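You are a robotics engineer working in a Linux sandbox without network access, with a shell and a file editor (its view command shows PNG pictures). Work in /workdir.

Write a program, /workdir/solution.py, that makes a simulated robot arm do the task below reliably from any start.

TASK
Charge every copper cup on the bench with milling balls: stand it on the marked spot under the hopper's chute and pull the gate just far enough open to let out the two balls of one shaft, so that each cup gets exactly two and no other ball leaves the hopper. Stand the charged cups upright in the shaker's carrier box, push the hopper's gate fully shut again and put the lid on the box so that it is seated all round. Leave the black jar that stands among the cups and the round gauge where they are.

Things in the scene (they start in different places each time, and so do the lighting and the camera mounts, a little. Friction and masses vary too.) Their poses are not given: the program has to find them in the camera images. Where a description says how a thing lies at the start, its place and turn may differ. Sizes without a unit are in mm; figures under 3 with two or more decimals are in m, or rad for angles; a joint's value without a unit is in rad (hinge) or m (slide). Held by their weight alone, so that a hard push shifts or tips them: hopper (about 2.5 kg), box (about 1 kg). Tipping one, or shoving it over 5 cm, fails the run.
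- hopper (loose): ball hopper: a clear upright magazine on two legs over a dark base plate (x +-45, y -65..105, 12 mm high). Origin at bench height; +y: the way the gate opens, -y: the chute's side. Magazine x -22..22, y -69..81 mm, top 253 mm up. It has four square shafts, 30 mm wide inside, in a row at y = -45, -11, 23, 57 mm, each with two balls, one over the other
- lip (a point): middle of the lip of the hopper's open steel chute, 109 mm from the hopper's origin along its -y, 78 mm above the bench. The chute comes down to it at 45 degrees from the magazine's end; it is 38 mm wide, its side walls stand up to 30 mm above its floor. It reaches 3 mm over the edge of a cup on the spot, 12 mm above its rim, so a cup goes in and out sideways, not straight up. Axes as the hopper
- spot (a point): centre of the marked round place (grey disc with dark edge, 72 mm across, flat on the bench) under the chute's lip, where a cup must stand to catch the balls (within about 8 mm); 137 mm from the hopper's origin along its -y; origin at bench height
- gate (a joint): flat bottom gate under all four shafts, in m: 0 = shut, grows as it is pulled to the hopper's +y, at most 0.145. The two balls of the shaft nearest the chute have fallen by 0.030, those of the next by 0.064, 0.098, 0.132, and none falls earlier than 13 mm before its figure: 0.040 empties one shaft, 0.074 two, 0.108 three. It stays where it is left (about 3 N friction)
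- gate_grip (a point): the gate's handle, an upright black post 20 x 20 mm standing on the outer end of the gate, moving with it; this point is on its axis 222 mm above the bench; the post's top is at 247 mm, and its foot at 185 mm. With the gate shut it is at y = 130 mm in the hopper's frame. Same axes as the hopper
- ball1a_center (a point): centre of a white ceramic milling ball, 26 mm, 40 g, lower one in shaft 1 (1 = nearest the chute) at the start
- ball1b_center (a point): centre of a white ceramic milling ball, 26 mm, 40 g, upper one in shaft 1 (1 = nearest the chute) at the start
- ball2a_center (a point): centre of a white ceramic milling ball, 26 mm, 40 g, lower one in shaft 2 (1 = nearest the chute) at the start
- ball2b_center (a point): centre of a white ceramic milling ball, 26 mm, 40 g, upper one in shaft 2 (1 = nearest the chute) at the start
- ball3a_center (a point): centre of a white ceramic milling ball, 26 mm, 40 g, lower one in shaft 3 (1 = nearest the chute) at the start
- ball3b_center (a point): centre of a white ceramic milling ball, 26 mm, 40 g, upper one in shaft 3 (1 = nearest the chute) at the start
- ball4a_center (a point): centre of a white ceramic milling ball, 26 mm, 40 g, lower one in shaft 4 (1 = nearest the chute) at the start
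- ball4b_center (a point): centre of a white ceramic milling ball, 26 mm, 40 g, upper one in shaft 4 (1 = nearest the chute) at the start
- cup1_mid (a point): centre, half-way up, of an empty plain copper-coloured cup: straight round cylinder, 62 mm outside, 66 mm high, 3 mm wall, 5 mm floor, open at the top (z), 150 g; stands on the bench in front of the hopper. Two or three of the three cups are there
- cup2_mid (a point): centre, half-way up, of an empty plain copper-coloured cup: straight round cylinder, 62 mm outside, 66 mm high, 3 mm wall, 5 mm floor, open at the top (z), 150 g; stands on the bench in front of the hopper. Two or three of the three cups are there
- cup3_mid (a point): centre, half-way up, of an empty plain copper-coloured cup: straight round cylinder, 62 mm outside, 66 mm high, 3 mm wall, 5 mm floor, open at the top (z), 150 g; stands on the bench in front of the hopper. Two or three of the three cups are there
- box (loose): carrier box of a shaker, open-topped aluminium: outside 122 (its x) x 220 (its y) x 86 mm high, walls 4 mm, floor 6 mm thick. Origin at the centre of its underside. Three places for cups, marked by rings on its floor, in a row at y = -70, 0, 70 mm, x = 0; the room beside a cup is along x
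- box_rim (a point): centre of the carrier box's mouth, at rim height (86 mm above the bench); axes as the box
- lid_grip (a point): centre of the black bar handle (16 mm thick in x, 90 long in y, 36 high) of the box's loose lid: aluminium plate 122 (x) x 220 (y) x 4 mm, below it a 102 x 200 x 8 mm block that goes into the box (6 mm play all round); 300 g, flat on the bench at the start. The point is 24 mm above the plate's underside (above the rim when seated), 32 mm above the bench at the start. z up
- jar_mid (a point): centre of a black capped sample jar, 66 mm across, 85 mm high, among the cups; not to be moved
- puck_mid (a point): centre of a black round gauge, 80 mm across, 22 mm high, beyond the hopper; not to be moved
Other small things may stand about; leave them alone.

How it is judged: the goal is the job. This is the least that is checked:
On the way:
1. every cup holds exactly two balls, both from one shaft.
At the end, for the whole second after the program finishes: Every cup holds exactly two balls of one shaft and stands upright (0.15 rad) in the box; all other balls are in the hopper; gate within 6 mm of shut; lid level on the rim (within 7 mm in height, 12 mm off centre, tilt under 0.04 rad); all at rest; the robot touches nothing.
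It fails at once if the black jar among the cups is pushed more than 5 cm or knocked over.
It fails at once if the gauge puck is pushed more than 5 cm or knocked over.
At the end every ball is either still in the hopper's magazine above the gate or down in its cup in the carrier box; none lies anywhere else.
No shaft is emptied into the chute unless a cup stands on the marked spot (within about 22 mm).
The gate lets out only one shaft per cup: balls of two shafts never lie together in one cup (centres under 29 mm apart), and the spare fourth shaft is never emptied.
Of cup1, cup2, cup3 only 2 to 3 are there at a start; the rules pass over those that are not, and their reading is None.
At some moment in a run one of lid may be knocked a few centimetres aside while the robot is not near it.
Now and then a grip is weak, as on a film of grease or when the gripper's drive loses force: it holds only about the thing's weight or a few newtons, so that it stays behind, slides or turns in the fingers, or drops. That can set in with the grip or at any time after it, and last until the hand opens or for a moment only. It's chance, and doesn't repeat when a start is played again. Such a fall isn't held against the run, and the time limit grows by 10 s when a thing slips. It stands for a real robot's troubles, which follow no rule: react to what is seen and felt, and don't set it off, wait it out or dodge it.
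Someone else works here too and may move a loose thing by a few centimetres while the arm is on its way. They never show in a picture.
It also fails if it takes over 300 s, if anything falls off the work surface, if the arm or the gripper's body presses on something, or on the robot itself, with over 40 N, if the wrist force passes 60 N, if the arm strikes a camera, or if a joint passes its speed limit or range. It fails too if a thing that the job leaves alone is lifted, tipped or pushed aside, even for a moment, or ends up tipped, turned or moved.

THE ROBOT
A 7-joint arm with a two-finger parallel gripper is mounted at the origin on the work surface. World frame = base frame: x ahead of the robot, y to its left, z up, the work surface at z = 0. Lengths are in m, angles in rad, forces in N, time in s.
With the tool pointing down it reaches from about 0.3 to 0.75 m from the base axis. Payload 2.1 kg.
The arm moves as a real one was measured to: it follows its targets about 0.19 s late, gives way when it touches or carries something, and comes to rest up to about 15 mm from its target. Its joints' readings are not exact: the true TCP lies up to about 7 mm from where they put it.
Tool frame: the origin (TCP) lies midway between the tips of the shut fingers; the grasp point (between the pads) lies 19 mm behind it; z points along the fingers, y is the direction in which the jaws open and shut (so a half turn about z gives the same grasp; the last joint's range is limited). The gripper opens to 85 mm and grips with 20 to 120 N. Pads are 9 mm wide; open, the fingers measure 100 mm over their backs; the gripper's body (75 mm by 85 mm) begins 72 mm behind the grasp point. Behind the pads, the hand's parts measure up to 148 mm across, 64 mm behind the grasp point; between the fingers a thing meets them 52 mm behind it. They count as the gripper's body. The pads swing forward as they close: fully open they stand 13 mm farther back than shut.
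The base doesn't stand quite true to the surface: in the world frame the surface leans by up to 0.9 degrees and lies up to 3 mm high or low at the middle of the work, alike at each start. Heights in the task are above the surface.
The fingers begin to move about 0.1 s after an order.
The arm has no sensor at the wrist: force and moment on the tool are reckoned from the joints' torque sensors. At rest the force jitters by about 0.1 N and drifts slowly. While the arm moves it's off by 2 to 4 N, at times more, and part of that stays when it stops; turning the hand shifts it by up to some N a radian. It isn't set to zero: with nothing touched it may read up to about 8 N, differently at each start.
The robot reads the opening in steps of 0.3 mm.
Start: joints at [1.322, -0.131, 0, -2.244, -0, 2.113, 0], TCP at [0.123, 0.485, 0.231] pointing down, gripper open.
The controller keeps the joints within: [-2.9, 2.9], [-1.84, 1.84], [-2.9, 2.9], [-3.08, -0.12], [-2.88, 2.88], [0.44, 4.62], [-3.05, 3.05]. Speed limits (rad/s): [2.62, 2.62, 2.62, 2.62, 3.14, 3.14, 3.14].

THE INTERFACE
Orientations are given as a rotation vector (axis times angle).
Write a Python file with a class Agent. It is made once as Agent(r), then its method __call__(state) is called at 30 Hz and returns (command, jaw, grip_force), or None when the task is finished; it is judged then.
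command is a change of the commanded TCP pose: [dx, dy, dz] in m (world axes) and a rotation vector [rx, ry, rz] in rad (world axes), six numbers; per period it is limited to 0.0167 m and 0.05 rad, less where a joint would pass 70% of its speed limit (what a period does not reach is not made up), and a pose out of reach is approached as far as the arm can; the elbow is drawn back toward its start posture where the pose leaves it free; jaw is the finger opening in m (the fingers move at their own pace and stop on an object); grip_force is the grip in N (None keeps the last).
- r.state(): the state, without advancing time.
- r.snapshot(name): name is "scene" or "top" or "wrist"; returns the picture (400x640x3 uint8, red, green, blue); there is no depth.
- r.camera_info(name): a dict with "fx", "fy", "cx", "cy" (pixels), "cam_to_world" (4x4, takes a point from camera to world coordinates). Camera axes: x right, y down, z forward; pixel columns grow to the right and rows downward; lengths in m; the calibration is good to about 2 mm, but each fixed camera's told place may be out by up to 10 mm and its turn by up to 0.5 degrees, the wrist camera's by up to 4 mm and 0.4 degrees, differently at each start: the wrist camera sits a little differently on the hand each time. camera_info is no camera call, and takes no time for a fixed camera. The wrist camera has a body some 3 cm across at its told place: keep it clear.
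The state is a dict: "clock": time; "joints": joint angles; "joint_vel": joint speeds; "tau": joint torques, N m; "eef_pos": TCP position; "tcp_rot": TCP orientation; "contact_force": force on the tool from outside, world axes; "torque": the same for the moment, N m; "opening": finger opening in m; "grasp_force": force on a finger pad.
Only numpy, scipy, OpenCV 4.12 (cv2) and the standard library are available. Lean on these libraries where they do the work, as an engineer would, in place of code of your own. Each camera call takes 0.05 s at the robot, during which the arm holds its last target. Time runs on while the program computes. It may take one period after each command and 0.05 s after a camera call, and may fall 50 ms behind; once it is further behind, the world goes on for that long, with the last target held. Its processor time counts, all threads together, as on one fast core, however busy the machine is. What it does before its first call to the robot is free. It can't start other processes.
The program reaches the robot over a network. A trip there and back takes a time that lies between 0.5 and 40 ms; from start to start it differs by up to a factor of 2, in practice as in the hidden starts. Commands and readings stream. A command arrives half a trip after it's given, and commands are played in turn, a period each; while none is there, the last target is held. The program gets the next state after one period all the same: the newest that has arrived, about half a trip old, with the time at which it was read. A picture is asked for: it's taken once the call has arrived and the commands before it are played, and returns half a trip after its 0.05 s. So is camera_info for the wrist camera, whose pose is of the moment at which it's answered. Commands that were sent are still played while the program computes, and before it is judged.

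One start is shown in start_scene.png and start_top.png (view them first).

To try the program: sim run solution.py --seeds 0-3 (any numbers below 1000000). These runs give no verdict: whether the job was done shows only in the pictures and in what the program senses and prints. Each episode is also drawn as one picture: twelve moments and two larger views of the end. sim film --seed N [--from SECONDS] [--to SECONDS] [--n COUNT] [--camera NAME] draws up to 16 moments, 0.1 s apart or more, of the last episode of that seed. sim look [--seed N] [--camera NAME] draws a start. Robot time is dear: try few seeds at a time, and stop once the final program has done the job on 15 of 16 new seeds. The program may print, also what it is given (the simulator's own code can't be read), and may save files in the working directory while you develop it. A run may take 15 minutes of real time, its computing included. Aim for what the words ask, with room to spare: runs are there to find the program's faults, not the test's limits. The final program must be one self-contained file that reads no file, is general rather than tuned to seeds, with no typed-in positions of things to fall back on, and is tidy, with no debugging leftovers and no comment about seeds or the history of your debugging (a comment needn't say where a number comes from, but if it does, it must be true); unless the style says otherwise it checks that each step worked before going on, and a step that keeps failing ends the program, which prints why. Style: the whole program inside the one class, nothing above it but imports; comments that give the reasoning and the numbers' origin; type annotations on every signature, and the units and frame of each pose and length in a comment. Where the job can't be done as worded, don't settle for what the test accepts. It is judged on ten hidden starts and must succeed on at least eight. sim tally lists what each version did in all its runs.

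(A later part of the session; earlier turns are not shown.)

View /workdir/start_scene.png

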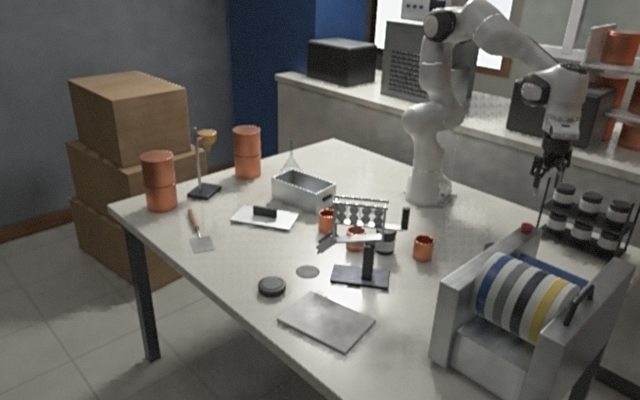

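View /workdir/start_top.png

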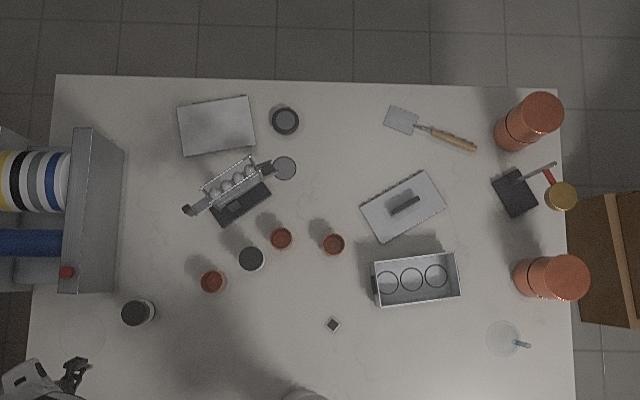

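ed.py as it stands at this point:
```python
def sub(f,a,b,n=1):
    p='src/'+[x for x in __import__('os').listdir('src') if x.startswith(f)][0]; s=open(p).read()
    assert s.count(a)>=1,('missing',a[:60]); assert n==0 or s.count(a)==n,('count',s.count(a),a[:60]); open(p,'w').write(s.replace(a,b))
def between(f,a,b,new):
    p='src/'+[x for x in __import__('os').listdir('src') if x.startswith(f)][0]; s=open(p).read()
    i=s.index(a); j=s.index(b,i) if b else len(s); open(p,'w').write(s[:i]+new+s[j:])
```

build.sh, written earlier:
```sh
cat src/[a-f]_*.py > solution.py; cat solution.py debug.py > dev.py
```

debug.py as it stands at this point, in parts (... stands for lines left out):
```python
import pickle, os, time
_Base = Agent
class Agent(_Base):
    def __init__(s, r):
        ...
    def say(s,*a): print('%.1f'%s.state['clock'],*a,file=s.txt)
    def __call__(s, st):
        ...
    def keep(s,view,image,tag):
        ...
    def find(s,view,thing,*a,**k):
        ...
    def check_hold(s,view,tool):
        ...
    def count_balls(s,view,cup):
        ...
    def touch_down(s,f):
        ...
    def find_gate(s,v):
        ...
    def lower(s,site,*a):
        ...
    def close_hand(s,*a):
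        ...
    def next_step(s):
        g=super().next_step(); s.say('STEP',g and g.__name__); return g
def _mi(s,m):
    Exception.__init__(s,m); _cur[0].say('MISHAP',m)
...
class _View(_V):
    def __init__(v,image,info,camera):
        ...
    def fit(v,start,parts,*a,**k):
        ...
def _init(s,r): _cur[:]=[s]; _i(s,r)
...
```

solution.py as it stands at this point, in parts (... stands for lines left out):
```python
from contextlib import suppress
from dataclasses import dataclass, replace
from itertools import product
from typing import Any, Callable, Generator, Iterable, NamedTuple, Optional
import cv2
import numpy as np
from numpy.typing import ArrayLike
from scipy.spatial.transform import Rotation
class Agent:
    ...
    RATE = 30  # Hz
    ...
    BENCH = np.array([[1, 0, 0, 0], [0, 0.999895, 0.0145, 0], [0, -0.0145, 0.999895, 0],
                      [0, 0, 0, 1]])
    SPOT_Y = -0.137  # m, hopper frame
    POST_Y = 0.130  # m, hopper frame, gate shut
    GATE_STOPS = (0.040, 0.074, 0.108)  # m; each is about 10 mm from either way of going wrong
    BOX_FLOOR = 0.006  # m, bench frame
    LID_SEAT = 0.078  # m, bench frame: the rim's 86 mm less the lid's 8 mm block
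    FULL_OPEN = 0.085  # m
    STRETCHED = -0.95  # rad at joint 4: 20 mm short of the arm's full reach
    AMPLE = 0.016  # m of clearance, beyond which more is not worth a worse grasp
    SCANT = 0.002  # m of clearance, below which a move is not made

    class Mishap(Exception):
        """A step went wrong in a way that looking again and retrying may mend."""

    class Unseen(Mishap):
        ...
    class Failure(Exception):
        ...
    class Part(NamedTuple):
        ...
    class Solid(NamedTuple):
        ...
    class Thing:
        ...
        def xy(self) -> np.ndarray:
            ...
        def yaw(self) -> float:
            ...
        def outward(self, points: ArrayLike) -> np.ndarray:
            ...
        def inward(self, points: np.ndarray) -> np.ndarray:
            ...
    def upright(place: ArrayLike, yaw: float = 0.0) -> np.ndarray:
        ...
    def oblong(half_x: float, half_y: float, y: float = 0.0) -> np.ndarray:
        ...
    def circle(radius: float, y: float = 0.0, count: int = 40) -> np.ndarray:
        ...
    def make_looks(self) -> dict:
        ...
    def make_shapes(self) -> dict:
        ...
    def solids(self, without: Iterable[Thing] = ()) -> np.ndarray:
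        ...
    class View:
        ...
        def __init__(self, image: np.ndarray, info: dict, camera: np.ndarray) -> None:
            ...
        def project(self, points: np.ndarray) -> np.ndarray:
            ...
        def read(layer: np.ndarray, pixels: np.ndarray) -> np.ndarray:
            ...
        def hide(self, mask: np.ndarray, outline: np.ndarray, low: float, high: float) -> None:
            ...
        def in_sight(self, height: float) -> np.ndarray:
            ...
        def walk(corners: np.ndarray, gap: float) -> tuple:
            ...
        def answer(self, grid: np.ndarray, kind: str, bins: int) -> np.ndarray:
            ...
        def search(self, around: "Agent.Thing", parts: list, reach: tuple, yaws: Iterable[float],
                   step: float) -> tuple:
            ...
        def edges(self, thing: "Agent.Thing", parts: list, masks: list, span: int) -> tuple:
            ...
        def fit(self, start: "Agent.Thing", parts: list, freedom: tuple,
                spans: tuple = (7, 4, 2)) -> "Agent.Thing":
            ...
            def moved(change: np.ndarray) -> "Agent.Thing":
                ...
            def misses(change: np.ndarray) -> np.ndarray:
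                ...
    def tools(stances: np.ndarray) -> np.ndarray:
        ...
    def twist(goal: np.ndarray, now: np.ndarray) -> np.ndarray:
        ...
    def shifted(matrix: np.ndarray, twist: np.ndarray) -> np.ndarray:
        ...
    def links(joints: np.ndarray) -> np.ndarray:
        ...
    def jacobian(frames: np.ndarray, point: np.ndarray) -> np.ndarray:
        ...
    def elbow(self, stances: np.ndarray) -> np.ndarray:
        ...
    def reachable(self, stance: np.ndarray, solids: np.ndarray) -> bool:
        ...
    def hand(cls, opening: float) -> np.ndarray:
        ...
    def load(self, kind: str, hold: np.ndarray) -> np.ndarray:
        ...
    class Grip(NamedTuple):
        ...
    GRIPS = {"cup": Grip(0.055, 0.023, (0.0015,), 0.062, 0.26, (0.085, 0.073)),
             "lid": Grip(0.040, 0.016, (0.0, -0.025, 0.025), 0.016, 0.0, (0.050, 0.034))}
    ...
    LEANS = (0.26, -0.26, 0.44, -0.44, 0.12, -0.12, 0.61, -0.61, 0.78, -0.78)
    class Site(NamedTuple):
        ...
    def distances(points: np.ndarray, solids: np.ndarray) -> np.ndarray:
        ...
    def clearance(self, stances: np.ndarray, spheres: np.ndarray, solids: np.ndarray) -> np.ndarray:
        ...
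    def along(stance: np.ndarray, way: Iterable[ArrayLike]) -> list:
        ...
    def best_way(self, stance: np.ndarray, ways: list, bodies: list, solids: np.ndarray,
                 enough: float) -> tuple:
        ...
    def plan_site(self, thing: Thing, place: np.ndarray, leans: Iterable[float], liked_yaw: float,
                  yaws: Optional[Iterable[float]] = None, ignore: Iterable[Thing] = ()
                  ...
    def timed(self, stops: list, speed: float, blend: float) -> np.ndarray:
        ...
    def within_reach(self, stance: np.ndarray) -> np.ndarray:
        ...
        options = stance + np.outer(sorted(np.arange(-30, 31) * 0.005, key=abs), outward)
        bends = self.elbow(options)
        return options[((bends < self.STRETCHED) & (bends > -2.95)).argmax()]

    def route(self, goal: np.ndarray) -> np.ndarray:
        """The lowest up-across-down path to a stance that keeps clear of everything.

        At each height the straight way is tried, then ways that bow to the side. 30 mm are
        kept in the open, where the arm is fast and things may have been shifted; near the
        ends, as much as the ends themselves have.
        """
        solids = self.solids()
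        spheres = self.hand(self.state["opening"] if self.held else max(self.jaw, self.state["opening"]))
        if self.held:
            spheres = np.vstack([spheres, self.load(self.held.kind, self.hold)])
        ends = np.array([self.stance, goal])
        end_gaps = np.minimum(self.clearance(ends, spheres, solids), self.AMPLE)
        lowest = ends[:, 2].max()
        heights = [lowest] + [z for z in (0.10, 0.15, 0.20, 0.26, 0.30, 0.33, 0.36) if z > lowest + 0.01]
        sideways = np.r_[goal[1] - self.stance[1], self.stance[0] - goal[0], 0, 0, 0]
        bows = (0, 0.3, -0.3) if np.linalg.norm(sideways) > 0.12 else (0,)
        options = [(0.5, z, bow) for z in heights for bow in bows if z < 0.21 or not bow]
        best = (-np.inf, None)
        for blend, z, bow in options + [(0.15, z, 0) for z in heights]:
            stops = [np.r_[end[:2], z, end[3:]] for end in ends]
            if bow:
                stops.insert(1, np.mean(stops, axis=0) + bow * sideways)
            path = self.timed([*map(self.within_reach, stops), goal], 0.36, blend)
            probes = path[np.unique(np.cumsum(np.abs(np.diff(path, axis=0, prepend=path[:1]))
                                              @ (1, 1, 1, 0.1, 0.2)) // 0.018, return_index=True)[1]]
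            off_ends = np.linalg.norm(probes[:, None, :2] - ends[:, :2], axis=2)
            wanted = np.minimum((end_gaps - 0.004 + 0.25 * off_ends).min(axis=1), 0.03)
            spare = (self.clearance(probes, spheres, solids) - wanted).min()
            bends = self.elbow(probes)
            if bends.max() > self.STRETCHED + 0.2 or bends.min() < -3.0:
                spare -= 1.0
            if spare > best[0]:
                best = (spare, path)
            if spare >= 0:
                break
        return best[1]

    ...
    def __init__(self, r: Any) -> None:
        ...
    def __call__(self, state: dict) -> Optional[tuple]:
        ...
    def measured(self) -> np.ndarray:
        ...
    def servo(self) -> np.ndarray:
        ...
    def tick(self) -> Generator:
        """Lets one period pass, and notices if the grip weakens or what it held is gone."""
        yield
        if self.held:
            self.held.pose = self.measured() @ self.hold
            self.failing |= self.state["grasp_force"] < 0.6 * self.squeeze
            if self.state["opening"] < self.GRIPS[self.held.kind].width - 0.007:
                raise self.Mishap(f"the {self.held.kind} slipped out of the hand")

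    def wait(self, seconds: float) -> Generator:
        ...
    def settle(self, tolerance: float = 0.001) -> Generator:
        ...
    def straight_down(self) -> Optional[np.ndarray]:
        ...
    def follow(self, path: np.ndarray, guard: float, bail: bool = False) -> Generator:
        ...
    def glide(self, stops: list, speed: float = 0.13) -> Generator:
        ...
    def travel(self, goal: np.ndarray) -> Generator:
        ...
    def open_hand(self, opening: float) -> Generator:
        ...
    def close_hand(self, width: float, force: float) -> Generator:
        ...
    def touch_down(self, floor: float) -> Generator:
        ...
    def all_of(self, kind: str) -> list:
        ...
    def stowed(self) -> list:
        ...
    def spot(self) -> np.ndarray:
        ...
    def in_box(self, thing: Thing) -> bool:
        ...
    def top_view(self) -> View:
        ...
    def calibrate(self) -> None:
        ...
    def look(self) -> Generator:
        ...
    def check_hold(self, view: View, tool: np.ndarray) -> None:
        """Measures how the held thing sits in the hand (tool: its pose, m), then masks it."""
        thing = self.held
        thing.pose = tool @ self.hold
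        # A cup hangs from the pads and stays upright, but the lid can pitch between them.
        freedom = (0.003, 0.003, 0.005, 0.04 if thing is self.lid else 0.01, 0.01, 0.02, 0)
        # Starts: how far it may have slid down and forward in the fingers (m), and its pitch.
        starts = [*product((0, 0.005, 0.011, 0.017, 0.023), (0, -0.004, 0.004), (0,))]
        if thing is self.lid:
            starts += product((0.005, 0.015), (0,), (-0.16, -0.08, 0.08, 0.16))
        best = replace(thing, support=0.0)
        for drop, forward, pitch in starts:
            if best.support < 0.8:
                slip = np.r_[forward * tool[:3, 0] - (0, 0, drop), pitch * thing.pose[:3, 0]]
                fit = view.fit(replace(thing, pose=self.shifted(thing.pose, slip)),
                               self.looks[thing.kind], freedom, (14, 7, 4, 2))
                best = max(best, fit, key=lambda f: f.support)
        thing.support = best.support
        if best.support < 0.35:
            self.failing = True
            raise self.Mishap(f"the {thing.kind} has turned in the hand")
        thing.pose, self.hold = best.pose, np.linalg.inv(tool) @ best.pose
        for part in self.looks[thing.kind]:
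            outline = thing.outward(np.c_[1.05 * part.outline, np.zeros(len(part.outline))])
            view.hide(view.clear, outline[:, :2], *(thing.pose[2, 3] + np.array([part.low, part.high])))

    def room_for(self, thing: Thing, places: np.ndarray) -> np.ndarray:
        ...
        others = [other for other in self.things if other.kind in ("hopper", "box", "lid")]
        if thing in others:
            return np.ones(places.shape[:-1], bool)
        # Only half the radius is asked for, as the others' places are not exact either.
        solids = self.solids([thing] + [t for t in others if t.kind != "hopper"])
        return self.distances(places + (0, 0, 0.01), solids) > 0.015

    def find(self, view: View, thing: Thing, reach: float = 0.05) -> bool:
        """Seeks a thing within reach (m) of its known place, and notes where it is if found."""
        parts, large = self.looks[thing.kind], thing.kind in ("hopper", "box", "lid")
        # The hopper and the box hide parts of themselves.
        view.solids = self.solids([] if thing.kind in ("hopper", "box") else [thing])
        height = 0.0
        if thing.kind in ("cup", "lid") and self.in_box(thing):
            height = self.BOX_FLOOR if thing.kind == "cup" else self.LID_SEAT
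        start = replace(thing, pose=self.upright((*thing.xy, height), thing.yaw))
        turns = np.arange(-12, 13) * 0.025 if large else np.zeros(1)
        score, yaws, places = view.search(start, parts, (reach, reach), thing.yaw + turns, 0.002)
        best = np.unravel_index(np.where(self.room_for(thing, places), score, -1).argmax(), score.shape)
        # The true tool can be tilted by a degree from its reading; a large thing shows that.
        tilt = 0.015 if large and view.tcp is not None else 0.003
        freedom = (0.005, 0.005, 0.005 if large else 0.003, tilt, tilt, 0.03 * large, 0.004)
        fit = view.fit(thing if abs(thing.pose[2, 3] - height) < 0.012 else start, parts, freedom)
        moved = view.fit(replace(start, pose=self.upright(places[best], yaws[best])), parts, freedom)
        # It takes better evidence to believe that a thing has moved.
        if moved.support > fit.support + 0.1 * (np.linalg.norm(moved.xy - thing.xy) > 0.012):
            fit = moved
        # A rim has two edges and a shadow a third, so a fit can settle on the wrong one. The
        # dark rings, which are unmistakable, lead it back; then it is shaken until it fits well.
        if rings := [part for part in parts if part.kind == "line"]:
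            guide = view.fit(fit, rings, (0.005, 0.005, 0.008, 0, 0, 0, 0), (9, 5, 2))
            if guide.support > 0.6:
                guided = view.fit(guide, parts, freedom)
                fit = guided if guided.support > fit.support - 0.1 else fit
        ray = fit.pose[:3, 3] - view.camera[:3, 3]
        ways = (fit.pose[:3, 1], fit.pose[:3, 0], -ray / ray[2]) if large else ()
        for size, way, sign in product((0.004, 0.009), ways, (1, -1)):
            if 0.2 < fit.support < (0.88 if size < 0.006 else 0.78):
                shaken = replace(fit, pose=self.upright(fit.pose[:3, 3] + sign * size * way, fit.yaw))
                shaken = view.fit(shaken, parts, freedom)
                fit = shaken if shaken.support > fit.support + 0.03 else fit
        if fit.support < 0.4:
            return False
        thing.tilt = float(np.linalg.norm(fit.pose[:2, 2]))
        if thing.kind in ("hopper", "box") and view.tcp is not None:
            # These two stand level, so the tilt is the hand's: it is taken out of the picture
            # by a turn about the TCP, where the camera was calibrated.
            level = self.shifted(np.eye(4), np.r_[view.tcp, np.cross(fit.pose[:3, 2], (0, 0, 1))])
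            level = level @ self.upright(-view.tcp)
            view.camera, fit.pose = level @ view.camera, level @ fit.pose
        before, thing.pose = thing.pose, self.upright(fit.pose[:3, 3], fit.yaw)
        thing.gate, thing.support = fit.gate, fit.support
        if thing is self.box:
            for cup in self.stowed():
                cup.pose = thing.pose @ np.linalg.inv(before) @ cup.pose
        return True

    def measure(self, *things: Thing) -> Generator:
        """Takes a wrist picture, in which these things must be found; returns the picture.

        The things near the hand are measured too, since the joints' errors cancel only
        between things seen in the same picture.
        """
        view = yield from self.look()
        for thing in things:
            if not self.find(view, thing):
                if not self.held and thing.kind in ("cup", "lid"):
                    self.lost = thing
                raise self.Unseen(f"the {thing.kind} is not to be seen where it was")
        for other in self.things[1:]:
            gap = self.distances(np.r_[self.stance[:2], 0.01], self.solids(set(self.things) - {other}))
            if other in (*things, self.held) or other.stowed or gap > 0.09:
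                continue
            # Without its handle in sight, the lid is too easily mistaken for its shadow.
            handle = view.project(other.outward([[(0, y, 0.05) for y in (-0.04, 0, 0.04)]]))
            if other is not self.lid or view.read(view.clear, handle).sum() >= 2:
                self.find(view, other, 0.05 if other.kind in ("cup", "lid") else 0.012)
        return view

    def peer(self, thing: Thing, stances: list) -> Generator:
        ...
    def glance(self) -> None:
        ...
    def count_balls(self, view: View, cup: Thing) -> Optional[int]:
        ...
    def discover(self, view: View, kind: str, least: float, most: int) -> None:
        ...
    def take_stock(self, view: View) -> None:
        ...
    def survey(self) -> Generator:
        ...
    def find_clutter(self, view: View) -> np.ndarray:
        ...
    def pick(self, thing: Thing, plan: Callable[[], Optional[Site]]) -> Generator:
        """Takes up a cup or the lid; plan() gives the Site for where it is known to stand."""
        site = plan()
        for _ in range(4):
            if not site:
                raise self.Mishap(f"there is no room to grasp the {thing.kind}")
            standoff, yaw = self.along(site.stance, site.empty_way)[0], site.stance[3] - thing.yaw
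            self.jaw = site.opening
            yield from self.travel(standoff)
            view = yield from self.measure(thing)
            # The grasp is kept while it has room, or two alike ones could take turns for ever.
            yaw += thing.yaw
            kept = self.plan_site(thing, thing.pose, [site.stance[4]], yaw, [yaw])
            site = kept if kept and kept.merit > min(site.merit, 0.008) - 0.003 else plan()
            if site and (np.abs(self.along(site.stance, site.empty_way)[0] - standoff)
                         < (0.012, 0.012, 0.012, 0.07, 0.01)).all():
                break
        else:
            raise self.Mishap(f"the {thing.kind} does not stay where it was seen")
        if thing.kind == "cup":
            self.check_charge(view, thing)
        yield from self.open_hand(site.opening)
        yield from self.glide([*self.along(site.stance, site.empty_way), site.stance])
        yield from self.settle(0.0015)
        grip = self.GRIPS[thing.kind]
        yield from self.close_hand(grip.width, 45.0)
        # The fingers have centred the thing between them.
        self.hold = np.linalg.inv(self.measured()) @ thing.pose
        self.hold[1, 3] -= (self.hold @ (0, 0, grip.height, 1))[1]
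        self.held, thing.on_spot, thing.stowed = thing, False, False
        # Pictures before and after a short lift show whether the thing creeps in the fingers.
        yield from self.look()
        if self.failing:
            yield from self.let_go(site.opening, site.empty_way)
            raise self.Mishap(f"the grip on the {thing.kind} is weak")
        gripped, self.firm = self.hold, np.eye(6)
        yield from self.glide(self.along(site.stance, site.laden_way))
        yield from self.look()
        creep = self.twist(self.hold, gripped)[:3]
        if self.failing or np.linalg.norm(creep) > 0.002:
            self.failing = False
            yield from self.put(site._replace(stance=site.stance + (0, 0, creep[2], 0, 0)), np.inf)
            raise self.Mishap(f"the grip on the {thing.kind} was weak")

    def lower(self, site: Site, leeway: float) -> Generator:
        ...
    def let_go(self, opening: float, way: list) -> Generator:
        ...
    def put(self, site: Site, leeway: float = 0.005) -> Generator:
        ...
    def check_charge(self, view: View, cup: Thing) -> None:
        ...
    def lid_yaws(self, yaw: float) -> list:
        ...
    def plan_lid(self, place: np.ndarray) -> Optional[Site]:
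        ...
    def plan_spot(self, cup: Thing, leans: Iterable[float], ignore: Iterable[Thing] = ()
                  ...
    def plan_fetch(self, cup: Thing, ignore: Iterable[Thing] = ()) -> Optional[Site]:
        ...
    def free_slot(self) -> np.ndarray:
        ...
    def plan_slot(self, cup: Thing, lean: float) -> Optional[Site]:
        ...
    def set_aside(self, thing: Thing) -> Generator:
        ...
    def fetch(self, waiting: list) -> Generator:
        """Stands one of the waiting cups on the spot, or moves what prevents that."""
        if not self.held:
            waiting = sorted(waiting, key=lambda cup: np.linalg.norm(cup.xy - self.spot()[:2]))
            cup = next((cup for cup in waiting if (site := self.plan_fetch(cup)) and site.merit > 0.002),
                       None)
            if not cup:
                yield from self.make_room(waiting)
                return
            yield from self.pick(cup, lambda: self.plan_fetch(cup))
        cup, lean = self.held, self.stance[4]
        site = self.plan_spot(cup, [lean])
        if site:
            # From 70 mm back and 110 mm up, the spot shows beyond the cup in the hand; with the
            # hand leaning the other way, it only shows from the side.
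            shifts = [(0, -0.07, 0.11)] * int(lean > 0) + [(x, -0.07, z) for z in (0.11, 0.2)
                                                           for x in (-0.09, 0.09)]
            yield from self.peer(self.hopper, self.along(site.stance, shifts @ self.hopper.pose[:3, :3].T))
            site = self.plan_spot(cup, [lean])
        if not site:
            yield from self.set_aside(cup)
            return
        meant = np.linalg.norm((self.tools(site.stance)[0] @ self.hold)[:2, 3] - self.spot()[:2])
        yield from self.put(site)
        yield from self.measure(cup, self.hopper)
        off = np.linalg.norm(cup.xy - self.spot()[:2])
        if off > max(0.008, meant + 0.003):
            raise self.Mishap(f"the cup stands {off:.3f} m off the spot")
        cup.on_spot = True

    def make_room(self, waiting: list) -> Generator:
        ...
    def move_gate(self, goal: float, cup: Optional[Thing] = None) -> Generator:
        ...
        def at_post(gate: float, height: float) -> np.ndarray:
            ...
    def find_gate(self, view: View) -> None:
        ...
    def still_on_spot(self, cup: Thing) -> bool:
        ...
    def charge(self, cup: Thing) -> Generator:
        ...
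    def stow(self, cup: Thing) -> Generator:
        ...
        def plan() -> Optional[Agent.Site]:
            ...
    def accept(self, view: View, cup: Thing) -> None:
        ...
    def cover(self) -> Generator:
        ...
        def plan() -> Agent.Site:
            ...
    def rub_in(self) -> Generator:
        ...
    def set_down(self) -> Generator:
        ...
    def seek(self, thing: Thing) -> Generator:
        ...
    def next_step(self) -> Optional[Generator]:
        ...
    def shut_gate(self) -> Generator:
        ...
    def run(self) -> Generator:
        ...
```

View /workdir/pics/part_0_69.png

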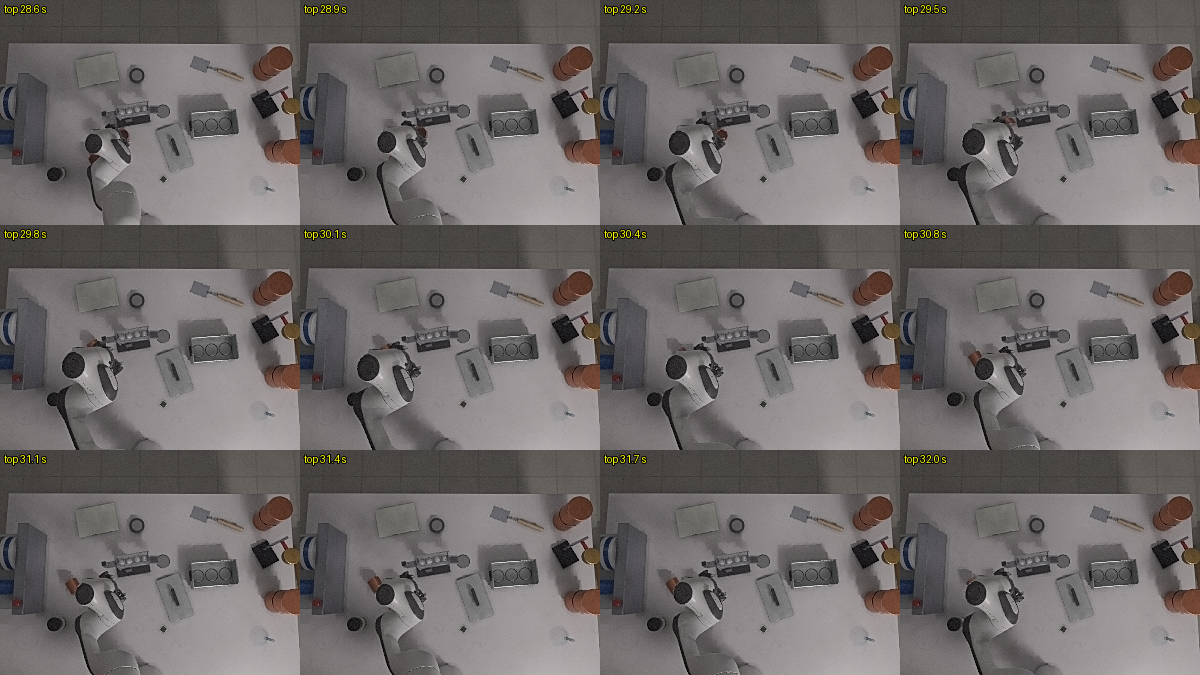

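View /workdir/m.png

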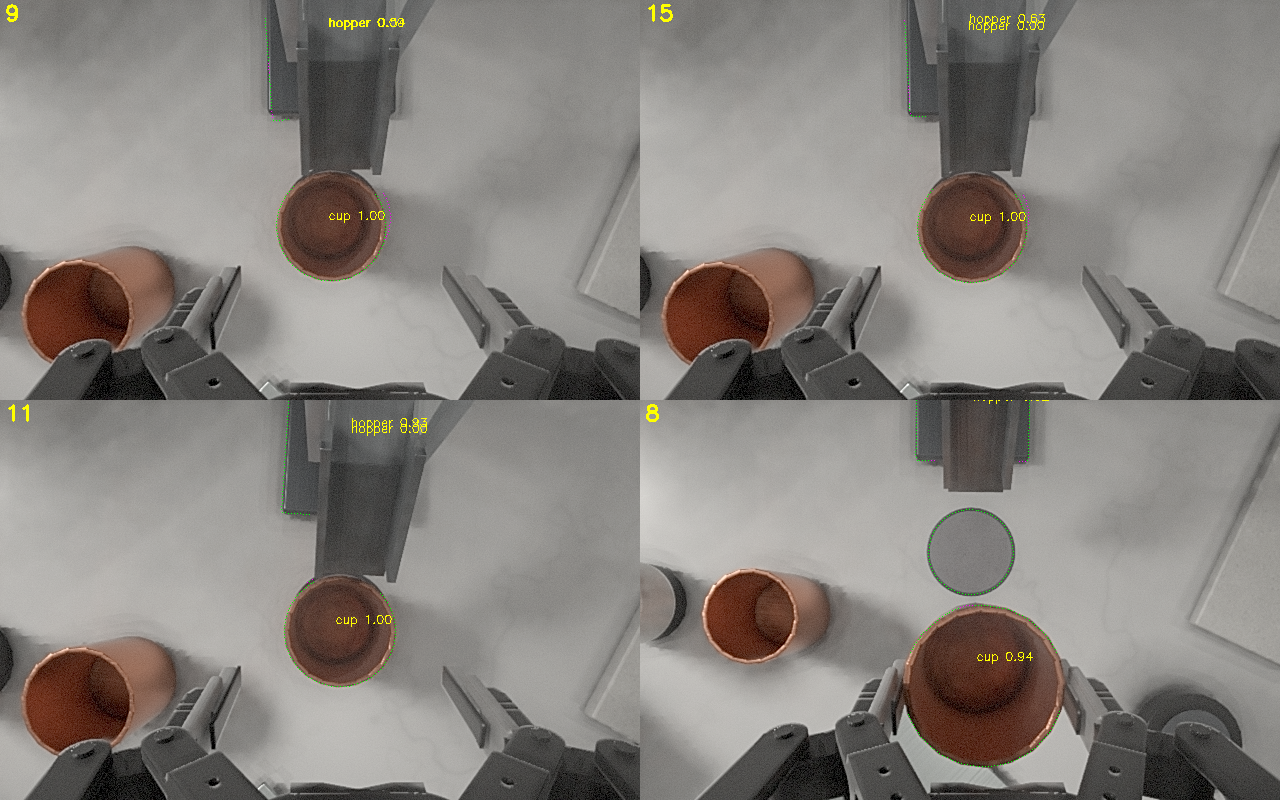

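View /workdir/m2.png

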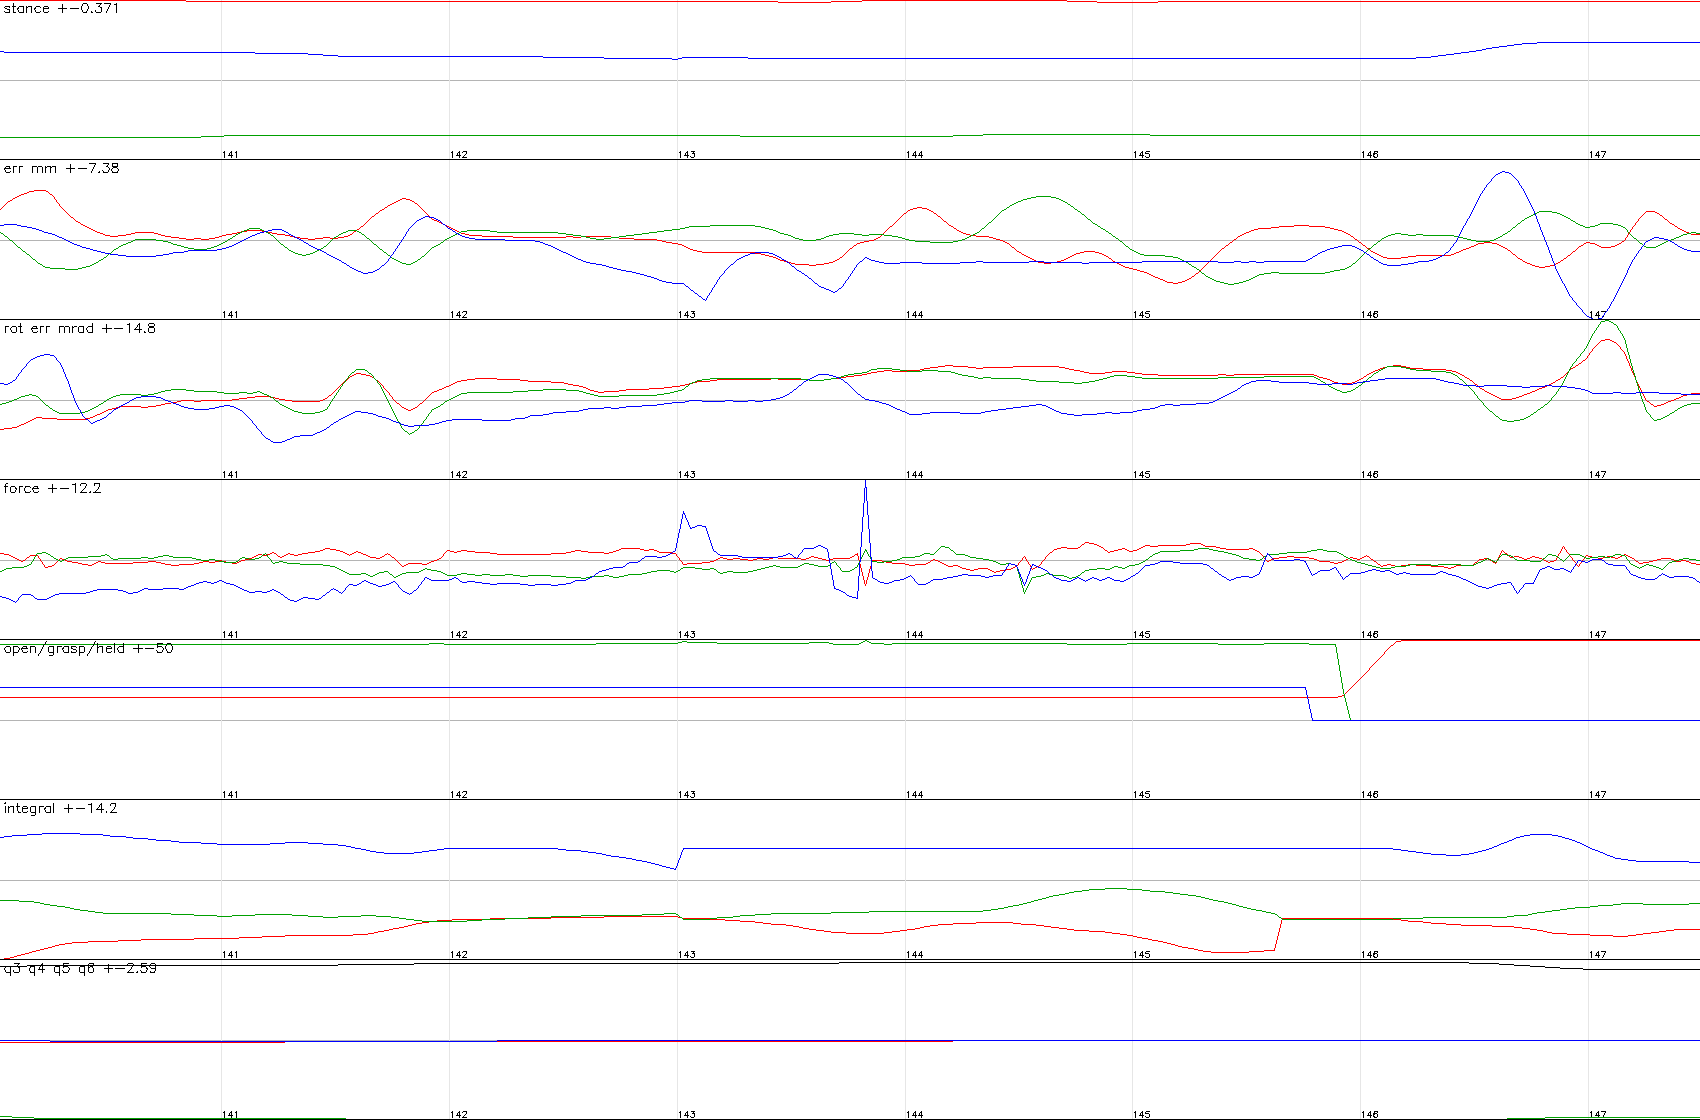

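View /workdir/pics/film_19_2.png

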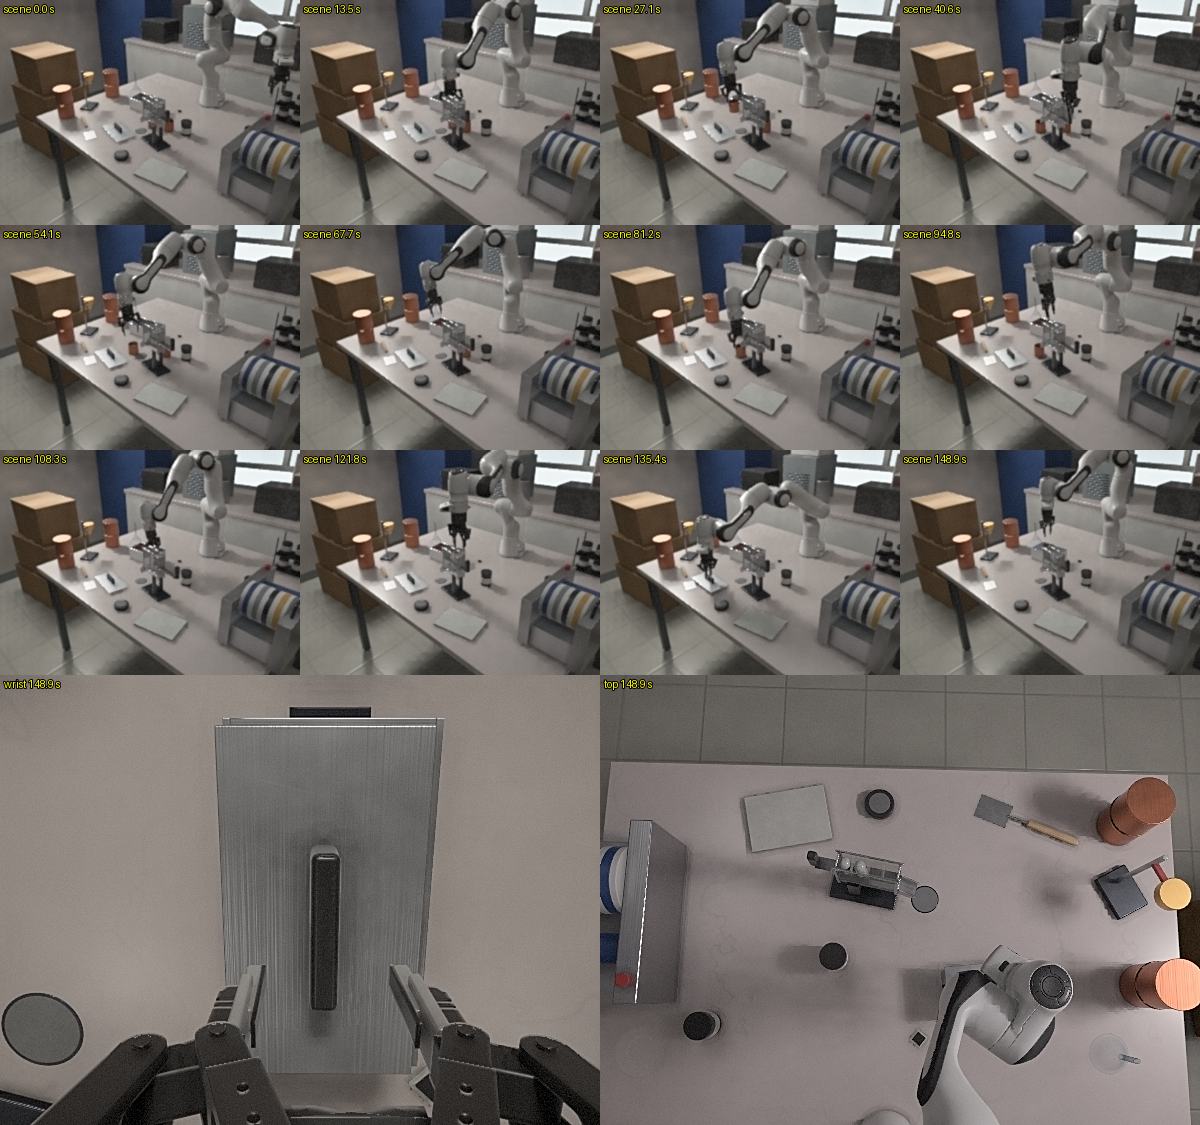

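```bash
cd /workdir && cat > p7.py <<'E'
from ed import *
sub('a','''    FULL_OPEN = 0.085  # m
''','''    FULL_OPEN = 0.085  # m
    SQUEEZE, RESERVE = 45.0, 110.0  # N: the usual grip, and the one for a thing that slips
''')
sub('f','self.close_hand(grip.width, 45.0)','self.close_hand(grip.width, self.SQUEEZE)')
sub('d','''            self.failing |= self.state["grasp_force"] < 0.6 * self.squeeze
''','''            if self.state["grasp_force"] < 0.6 * self.SQUEEZE:
                self.failing, self.squeeze = True, self.RESERVE
''')
sub('e','''        thing.pose, self.hold = best.pose,''','''        if thing.pose[2, 3] - best.pose[2, 3] > 0.005:
            self.squeeze = self.RESERVE
        thing.pose, self.hold = best.pose,''')
# steady yaw in small refinements
between('e','''    def find(self, view''','''        parts, large =''','''    def find(self, view: View, thing: Thing, reach: float = 0.05, turn: float = 0.3) -> bool:
        """Seeks a thing within reach (m) and turn (rad) of its known pose; notes it if found."""
''')
sub('e','''        turns = np.arange(-12, 13) * 0.025 if large else np.zeros(1)
''','''        turn *= large
        turns = np.linspace(-turn, turn, 2 * int(turn / 0.025) + 1) * (turn >= 0.025)
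''')
sub('e','tilt, tilt, 0.03 * large, 0.004)','tilt, tilt, min(turn, 0.03), 0.004)')
sub('e','''            if other is not self.lid or view.read(view.clear, handle).sum() >= 2:
                self.find(view, other, 0.05 if other.kind in ("cup", "lid") else 0.012)
''','''            if other.kind == "cup" or other is self.lid and view.read(view.clear, handle).sum() >= 2:
                self.find(view, other)
            elif other is not self.lid:  # often only a corner shows, which says little of its yaw
                self.find(view, other, 0.012, 0.002)
''')
sub('f','yield from self.measure(cup, self.hopper)','yield from self.measure(cup)')
between('f','''            # From 70 mm back and 110 mm up''','''            yield from self.peer(self.hopper''','''            # From 75 mm back, the spot shows beyond the cup in the hand; with the hand leaning
            # the other way, it only shows from the side. Low is best, as a cup that falls from
            # there stays upright, and 45 mm still clear the flat things that lie about.
            sides = (0, -0.09, 0.09) if lean > 0 else (-0.09, 0.09)
            shifts = [(x, -0.075, z) for z in (0.045, 0.11, 0.2) for x in sides]
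''')
between('c','''        At each height the straight way''','''        solids = self.solids()
        spheres = self.hand(self.state''','''        At each height the straight way is tried, then ways that bow to the side, then one with
        sharper corners. 30 mm are kept in the open, where the arm is fast and things may have
        been shifted; near the ends, as much as the ends themselves have. A load makes do with
        22 mm, since cups tip and balls jump out if they fall from much over 0.1 m.
        """
''')
between('c','''        heights = [lowest]''','''            stops = [np.r_[end[:2], z''','''        heights = [lowest] + [z for z in (0.10, 0.125, 0.15, 0.175, 0.21, 0.26, 0.30, 0.33, 0.36)
                              if z > lowest + 0.01]
        sideways = np.r_[goal[1] - self.stance[1], self.stance[0] - goal[0], 0, 0, 0]
        bows = (0.3, -0.3) if np.linalg.norm(sideways) > 0.12 else ()
        best = (-np.inf, None)
        for z, (blend, bow) in product(heights, [(0.5, 0), *product([0.5], bows), (0.15, 0)]):
''')
sub('c','min(axis=1), 0.03)','min(axis=1), 0.022 if self.held else 0.03)')
E
python3 p7.py; sed -i 's/^def _mi(s,m):/def _mi(s,m):/' debug.py; sh build.sh; sim run dev.py --seeds 19,69,32,25 2>&1 | tail -50
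```

```text
seed 19: ran (191.01 s, 15.52 s of it while the program computed)
  peaks (forces smoothed over 0.04 s; joint_speed as a share of its limit): {'wrist_N': 11.07, 'joint_speed': 0.56}; upsets: ['lid knocked at 9.3 s']
  printed:
    DIR /workdir/runs/228675732
    53 s: the grip on the cup is weak; trying again
    114 s: the cup stands 0.013 m off the spot; trying again
    Done: 3 cups charged and boxed, gate shut, lid seated.
seed 69: ran (153.07 s, 14.08 s of it while the program computed)
  peaks (forces smoothed over 0.04 s; joint_speed as a share of its limit): {'wrist_N': 11.26, 'joint_speed': 0.45}; upsets: ['cup2 was moved 24 mm at 11.2 s']
  printed:
    DIR /workdir/runs/228675729
    126 s: the gate's post is not to be seen; trying again
    Done: 2 cups charged and boxed, gate shut, lid seated.
seed 32: ran (19.89 s, 4.2 s of it while the program computed)
  peaks (forces smoothed over 0.04 s; joint_speed as a share of its limit): {'wrist_N': 10.03, 'joint_speed': 0.24}
  printed:
    DIR /workdir/runs/228675730
    Stopped: something that must stay where it is leaves no room on the spot
seed 25: ran (209.49 s, 18.27 s of it while the program computed)
  peaks (forces smoothed over 0.04 s; joint_speed as a share of its limit): {'wrist_N': 12.25, 'joint_speed': 0.54}
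  printed:
    DIR /workdir/runs/228676975
    14 s: the grip on the lid is weak; trying again
    38 s: the cup slipped out of the hand; trying again
    68 s: the grip on the cup is weak; trying again
    152 s: the hopper is not to be seen where it was; trying again
    153 s: the hopper is not to be seen where it was; trying again
    Done: 3 cups charged and boxed, gate shut, lid seated.
seed 19 drawn, picture: /workdir/pics/film_25_19.png
seed 25 drawn, picture: /workdir/pics/film_25_25.png
seed 32 drawn, picture: /workdir/pics/film_25_32.png
seed 69 drawn, picture: /workdir/pics/film_25_69.png
4 run
```

```bash
cd /workdir && f() { awk -v a=$2 -v b=$3 '$1>a && $1<b' runs/$1/log.txt | cut -c1-165; echo; }; f 228675732 105 116; f 228675729 120 129;  f 228675730 5 20; f 228676975 33 42;  f 228676975 145 156
```

```text
108.8 VIEW 44 [ 0.476 -0.023  0.078  2.04  -0.26 ]
108.8   hold [  1.2  -0.3 -22.7] sup 0.92 tilt [0.006 0.011]
108.8   find 44 hopper True [470.  201.5  -1.2] d [ 8.1 -1.2 -1.8] yaw 28.6 g 75.0 sup 1.00 tilt 0.006
108.8 PUT [ 0.534  0.085  0.032  2.07  -0.26 ] 0.085 [[0.009, -0.017, 0.072]] [[0.0, 0.0, 0.004], [0.014, -0.026, 0.004], [0.014, -0.026, 0.02]] 0.014
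112.8 touch -0.3 xyerr [0.  0.4]
114.1 VIEW 45 [ 0.543  0.069  0.104  2.07  -0.26 ]
114.1   find 45 cup True [532.1  79.5  -3.3] d [-3.3 -1.8 -1.8] yaw -73.7 g 0.0 sup 0.74 tilt 0.000
114.1   find 45 hopper True [460.8 211.8   0.3] d [-9.2 10.2  1.5] yaw 28.6 g 75.0 sup 0.86 tilt 0.004
114.1 MISHAP the cup stands 0.013 m off the spot
114.1 VIEW 46 [ 0.543  0.069  0.104  2.07  -0.26 ]
114.1   find 46 lid True [ 695.7 -112.8    0.1] d [-0.7 -0.3  0.1] yaw 26.9 g 0.0 sup 0.78 tilt 0.000
114.1   find 46 cup False [532.1  79.5  -3.3] d [0. 0. 0.] yaw -73.7 g 0.0 [0.0, 0.0]
114.1 STEP fetch

120.6 touch -1.6 xyerr [-0.4  0.4]
121.8 VIEW 41 [ 0.505 -0.274  0.108 -1.515  0.26 ]
121.8   find 41 box True [ 507.9 -328.6   -8.5] d [-0.4  1.2 -5.1] yaw 3.4 g 0.0 sup 0.86 tilt 0.026
121.8   find 41 cup True [ 501.4 -258.6    1.2] d [-2.3 -0.1  0.2] yaw -19.5 g 0.0 sup 1.00 tilt 0.000
121.8   balls 2
121.8 VIEW 42 [ 0.505 -0.274  0.108 -1.515  0.26 ]
121.8   find 42 lid True [403.1 -87.9   0.3] d [ 2.8 -9.9  4.7] yaw -142.8 g 0.0 sup 0.86 tilt 0.000
121.8 STEP shut_gate
125.9 VIEW 43 [0.534 0.251 0.292 0.148 0.   ]
125.9   find 43 hopper True [554.7  45.6   0.9] d [-10.   -2.8  -7.1] yaw 7.6 g 75.5 sup 0.79 tilt 0.019
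125.9 MISHAP the gate's post is not to be seen
125.9 VIEW 44 [0.534 0.251 0.292 0.148 0.   ]
125.9   find 44 lid True [402.1 -86.3   0.4] d [ 1.7 -8.3  4.8] yaw -144.6 g 0.0 sup 0.82 tilt 0.000
125.9 STEP shut_gate
127.4 VIEW 45 [0.527 0.249 0.285 0.133 0.   ]
127.4   find 45 hopper True [556.3  46.9   4.4] d [1.6 1.3 3.5] yaw 8.4 g 73.4 sup 0.89 tilt 0.005
127.4   gate 73.3 [0.0, 0.0, 0.05, 0.03, 0.79, 0.8, 0.06, 0.0, 0.04, 0.0, 0.0]
128.9 close [0.526 0.248 0.22  0.147 0.   ] [-0.7 -0.5  0.4]

5.2 VIEW 3 [0.51  0.073 0.36  0.    0.   ]
5.2   find 3 box True [ 365.5 -262.8   -7.9] d [ -7.5 -25.8  -7.9] yaw -0.3 g 0.0 sup 0.89 tilt 0.025
5.2   find 3 hopper True [458.4 125.1  -4.6] d [  7.4 -24.9  -4.6] yaw -0.5 g 1.9 sup 0.53 tilt 0.007
5.2   find 3 lid True [ 558.2 -269.7   -5.6] d [ -3.8 -29.7  -5.6] yaw -27.7 g 0.0 sup 0.76 tilt 0.014
5.2   find 3 cup True [549.3 -28.5   0.2] d [ -0.7 -25.5   0.2] yaw 0.0 g 0.0 sup 0.73 tilt 0.000
5.2   find 3 cup True [566.3 185.2  -0.4] d [ 10.3 -24.8  -0.4] yaw -0.0 g 0.0 sup 0.82 tilt 0.000
5.2   find 3 puck True [791.3  43.5   0.9] d [ 10.3 -37.5   0.9] yaw -0.0 g 0.0 sup 0.91 tilt 0.000
5.2   find 3 jar False [268. 459.   0.] d [0. 0. 0.] yaw 0.0 g 0.0 [0.0, 0.0]
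5.2   find 3 jar True [454.8 -71.6   0.1] d [  0.8 -23.6   0.1] yaw 0.0 g 0.0 sup 0.94 tilt 0.000
5.2   find 3 box True [ 365.3 -260.9    0.5] d [-8.5  1.5  0.5] yaw -0.3 g 0.0 sup 0.99 tilt 0.013
5.2   find 3 hopper True [456.3 118.8   0.9] d [ 4.5 -5.7  0.9] yaw -0.7 g 0.4 sup 0.95 tilt 0.007
5.2   find 3 lid True [ 555.9 -275.4    0.1] d [-6.9 -9.9  0.1] yaw -27.3 g 0.0 sup 0.75 tilt 0.013
5.2   find 3 cup True [547.6 -34.2   0.3] d [-3.2 -5.7  0.3] yaw 0.0 g 0.0 sup 0.74 tilt 0.000
5.2   find 3 cup True [563.1 179.1  -0.2] d [ 6.3 -5.4 -0.2] yaw -0.0 g 0.0 sup 0.81 tilt 0.000
5.2   find 3 puck True [788.1  37.5   0.9] d [  6.3 -18.    0.9] yaw -0.0 g 0.0 sup 0.91 tilt 0.000
5.2   find 3 jar False [268.8 433.5   0. ] d [0. 0. 0.] yaw 0.0 g 0.0 [0.0, 0.0]
5.2   find 3 jar True [453.  -77.6   0.3] d [-1.8 -4.1  0.3] yaw 0.0 g 0.0 sup 0.94 tilt 0.000
5.2 VIEW 4 [0.51  0.073 0.36  0.    0.   ]
5.2   find 4 lid True [ 564.8 -265.8   -0.6] d [ 8.9  9.5 -0.8] yaw -24.7 g 0.0 sup 0.84 tilt 0.000
5.2   find 4 cup True [547.3 -29.8   0.3] d [-0.4  4.4  0. ] yaw 0.0 g 0.0 sup 0.59 tilt 0.000
5.2   find 4 cup False [563.1 179.1  -0.2] d [0. 0. 0.] yaw -0.0 g 0.0 [0.0, 0.0]
5.2 STEP fetch
10.7 VIEW 5 [ 0.553 -0.045  0.106 -1.06   0.26 ]
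10.7   find 5 cup True [546.6 -26.   -1.3] d [-1.1  8.2 -1.5] yaw 0.0 g 0.0 sup 1.00 tilt 0.000
10.7   find 5 jar True [452.5 -71.4  -1.3] d [-0.5  6.2 -1.6] yaw 0.0 g 0.0 sup 0.62 tilt 0.000
10.7   balls 0
12.4 close [ 0.543 -0.02   0.032 -1.06   0.26 ] [ 0.1 -0.6 -0.2]
12.9 closed 0.060879 53.297159613994154
13.0 VIEW 6 [ 0.543 -0.02   0.032 -1.06   0.26 ]
13.0   hold [ -0.8   0.1 -21.1] sup 0.85 tilt [-0.     0.001]
14.0 VIEW 7 [ 0.543 -0.02   0.052 -1.06   0.26 ]
14.0   hold [ -0.7   0.1 -21. ] sup 0.86 tilt [0.001 0.003]
14.0 PUT [ 0.578 -0.056  0.035 -1.06   0.26 ] 0.085 [[0.009, -0.017, 0.072]] [[0.0, 0.0, 0.02]] 0.016
17.0 touch -2.1 xyerr [0.7 0.2]
18.3 VIEW 8 [ 0.587 -0.073  0.105 -1.06   0.26 ]
18.3   find 8 cup True [576.2 -61.   -2.8] d [-4.5 -0.9 -0.7] yaw 0.1 g 0.0 sup 1.00 tilt 0.000
18.3 VIEW 9 [ 0.587 -0.073  0.105 -1.06   0.26 ]
18.3   find 9 lid True [ 563.7 -267.5   -0.4] d [ 7.8  7.8 -0.5] yaw -23.3 g 0.0 sup 0.72 tilt 0.000
18.3   find 9 cup False [576.2 -61.   -2.8] d [0. 0. 0.] yaw 0.1 g 0.0 [0.0, 0.04]
18.3   find 9 cup True [555.5 185.6  -0. ] d [-7.7  6.5  0.2] yaw -0.0 g 0.0 sup 0.81 tilt 0.000
18.3 STEP fetch

33.9 VIEW 13 [ 0.54  -0.     0.104  2.035 -0.26 ]
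33.9   find 13 cup True [536.6  21.   -2.8] d [ 3.7  7.9 -1.9] yaw 0.0 g 0.0 sup 0.81 tilt 0.000
33.9   find 13 jar True [439.1 -49.5   0.1] d [6.3 6.6 0.4] yaw -0.0 g 0.0 sup 0.52 tilt 0.000
33.9   balls None
35.7 close [ 0.535  0.025  0.03   2.035 -0.26 ] [ 0.1 -0.7  1.2]
36.2 closed 0.058968000000000007 51.17800447138052
36.3 VIEW 14 [ 0.535  0.025  0.03   2.035 -0.26 ]
36.3   hold [  3.3  -0.3 -22.6] sup 0.76 tilt [-0.002 -0.001]
37.3 VIEW 15 [ 0.535  0.025  0.05   2.035 -0.26 ]
37.3   hold [-2.8 -0.4 -1.3] sup 0.79 tilt [-0.004  0.003]
37.3 PUT [ 0.535  0.025  0.051  2.035 -0.26 ] 0.085 [[0.009, -0.017, 0.072]] [[0.0, 0.0, 0.02]] 0.014
38.0 MISHAP the cup slipped out of the hand
38.0 STEP seek
39.2 VIEW 16 [ 0.536  0.022  0.16   2.035 -0.26 ]
39.2   find 16 cup True [545.2  22.1  -1.2] d [ 9.6  0.2 -1.2] yaw 0.4 g 0.0 sup 0.66 tilt 0.000
39.2 VIEW 17 [ 0.536  0.022  0.16   2.035 -0.26 ]
39.2   find 17 lid True [ 365.5 -425.3    0.3] d [ 8.3 -7.   5.2] yaw 22.7 g 0.0 sup 0.92 tilt 0.000
39.2   find 17 cup False [545.2  22.1  -1.2] d [0. 0. 0.] yaw 0.4 g 0.0 [0.0, 0.0]
39.2   find 17 cup True [381.9 184.1   0. ] d [ 1.5 -9.3 -1.1] yaw -0.0 g 0.0 sup 0.79 tilt 0.000
39.2   find 17 cup True [449.9 257.8  -0. ] d [-1.9 -7.5  0. ] yaw 0.0 g 0.0 sup 0.66 tilt 0.000
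39.2 STEP fetch
40.7 VIEW 18 [ 0.552  0.009  0.104  2.035 -0.26 ]
40.7   find 18 cup True [545.3  24.2  -1.6] d [ 0.1  2.2 -0.4] yaw 0.4 g 0.0 sup 0.80 tilt 0.000
40.7   balls None

146.8 touch -2.2 xyerr [0.2 0.3]
148.3 VIEW 57 [ 0.69   0.041  0.105  1.783 -0.26 ]
148.3   find 57 cup True [685.9  55.9  -1. ] d [ 0.4 -2.8 -0.1] yaw -15.4 g 0.0 sup 0.63 tilt 0.000
148.3   find 57 hopper True [659.4 189.3  -3. ] d [-1.6 -1.2 -4.2] yaw 12.1 g 75.0 sup 0.73 tilt 0.001
148.3   find 57 puck True [759.2  43.9  -0.6] d [ 1.2  1.  -1.3] yaw -0.0 g 0.0 sup 0.86 tilt 0.000
148.3 VIEW 58 [ 0.69   0.041  0.105  1.783 -0.26 ]
148.3   find 58 lid True [ 365.5 -425.2    0.3] d [ 8.3 -6.9  5.2] yaw 21.7 g 0.0 sup 0.92 tilt 0.000
148.3 STEP charge
152.3 VIEW 59 [ 0.619  0.39   0.281  0.212 -0.2  ]
152.3   find 59 hopper False [659.4 189.3  -3. ] d [0. 0. 0.] yaw 12.1 g 75.0 [0.26, 0.12]
152.3 MISHAP the hopper is not to be seen where it was
152.3 VIEW 60 [ 0.619  0.39   0.281  0.212 -0.2  ]
152.3   find 60 lid True [ 365.5 -425.7   -0.2] d [ 8.3 -7.4  4.7] yaw 22.7 g 0.0 sup 0.88 tilt 0.000
152.3 STEP charge
153.0 VIEW 61 [ 0.619  0.39   0.281  0.212 -0.2  ]
153.0   find 61 hopper False [659.4 189.3  -3. ] d [0. 0. 0.] yaw 12.1 g 75.0 [0.29, 0.14]
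153.0 MISHAP the hopper is not to be seen where it was
153.0 VIEW 62 [ 0.619  0.39   0.281  0.212 -0.2  ]
153.0   find 62 lid True [ 365.4 -425.7   -0.2] d [ 8.2 -7.4  4.6] yaw 22.7 g 0.0 sup 0.88 tilt 0.000
153.0 STEP charge
153.5 VIEW 63 [ 0.619  0.39   0.281  0.212 -0.2  ]
153.5   find 63 hopper True [621.4 171.8   2.6] d [-38.  -17.5   5.6] yaw 27.0 g 72.2 sup 0.41 tilt 0.015
153.5   gate 72.2 [0.35, 0.34, 0.01, 0.01, 0.0, 0.44, 0.07, 0.0, 0.08, 0.0, 0.0]
155.4 VIEW 64 [ 0.532  0.353  0.287  0.471 -0.2  ]
155.4   find 64 hopper True [622.  170.2   3.7] d [ 0.6 -1.6  1. ] yaw 27.4 g 72.3 sup 0.76 tilt 0.005
155.4   gate 72.4 [0.0, 0.0, 0.1, 0.0, 0.0, 0.57, 0.56, 0.0, 0.0, 0.0, 0.0]
```

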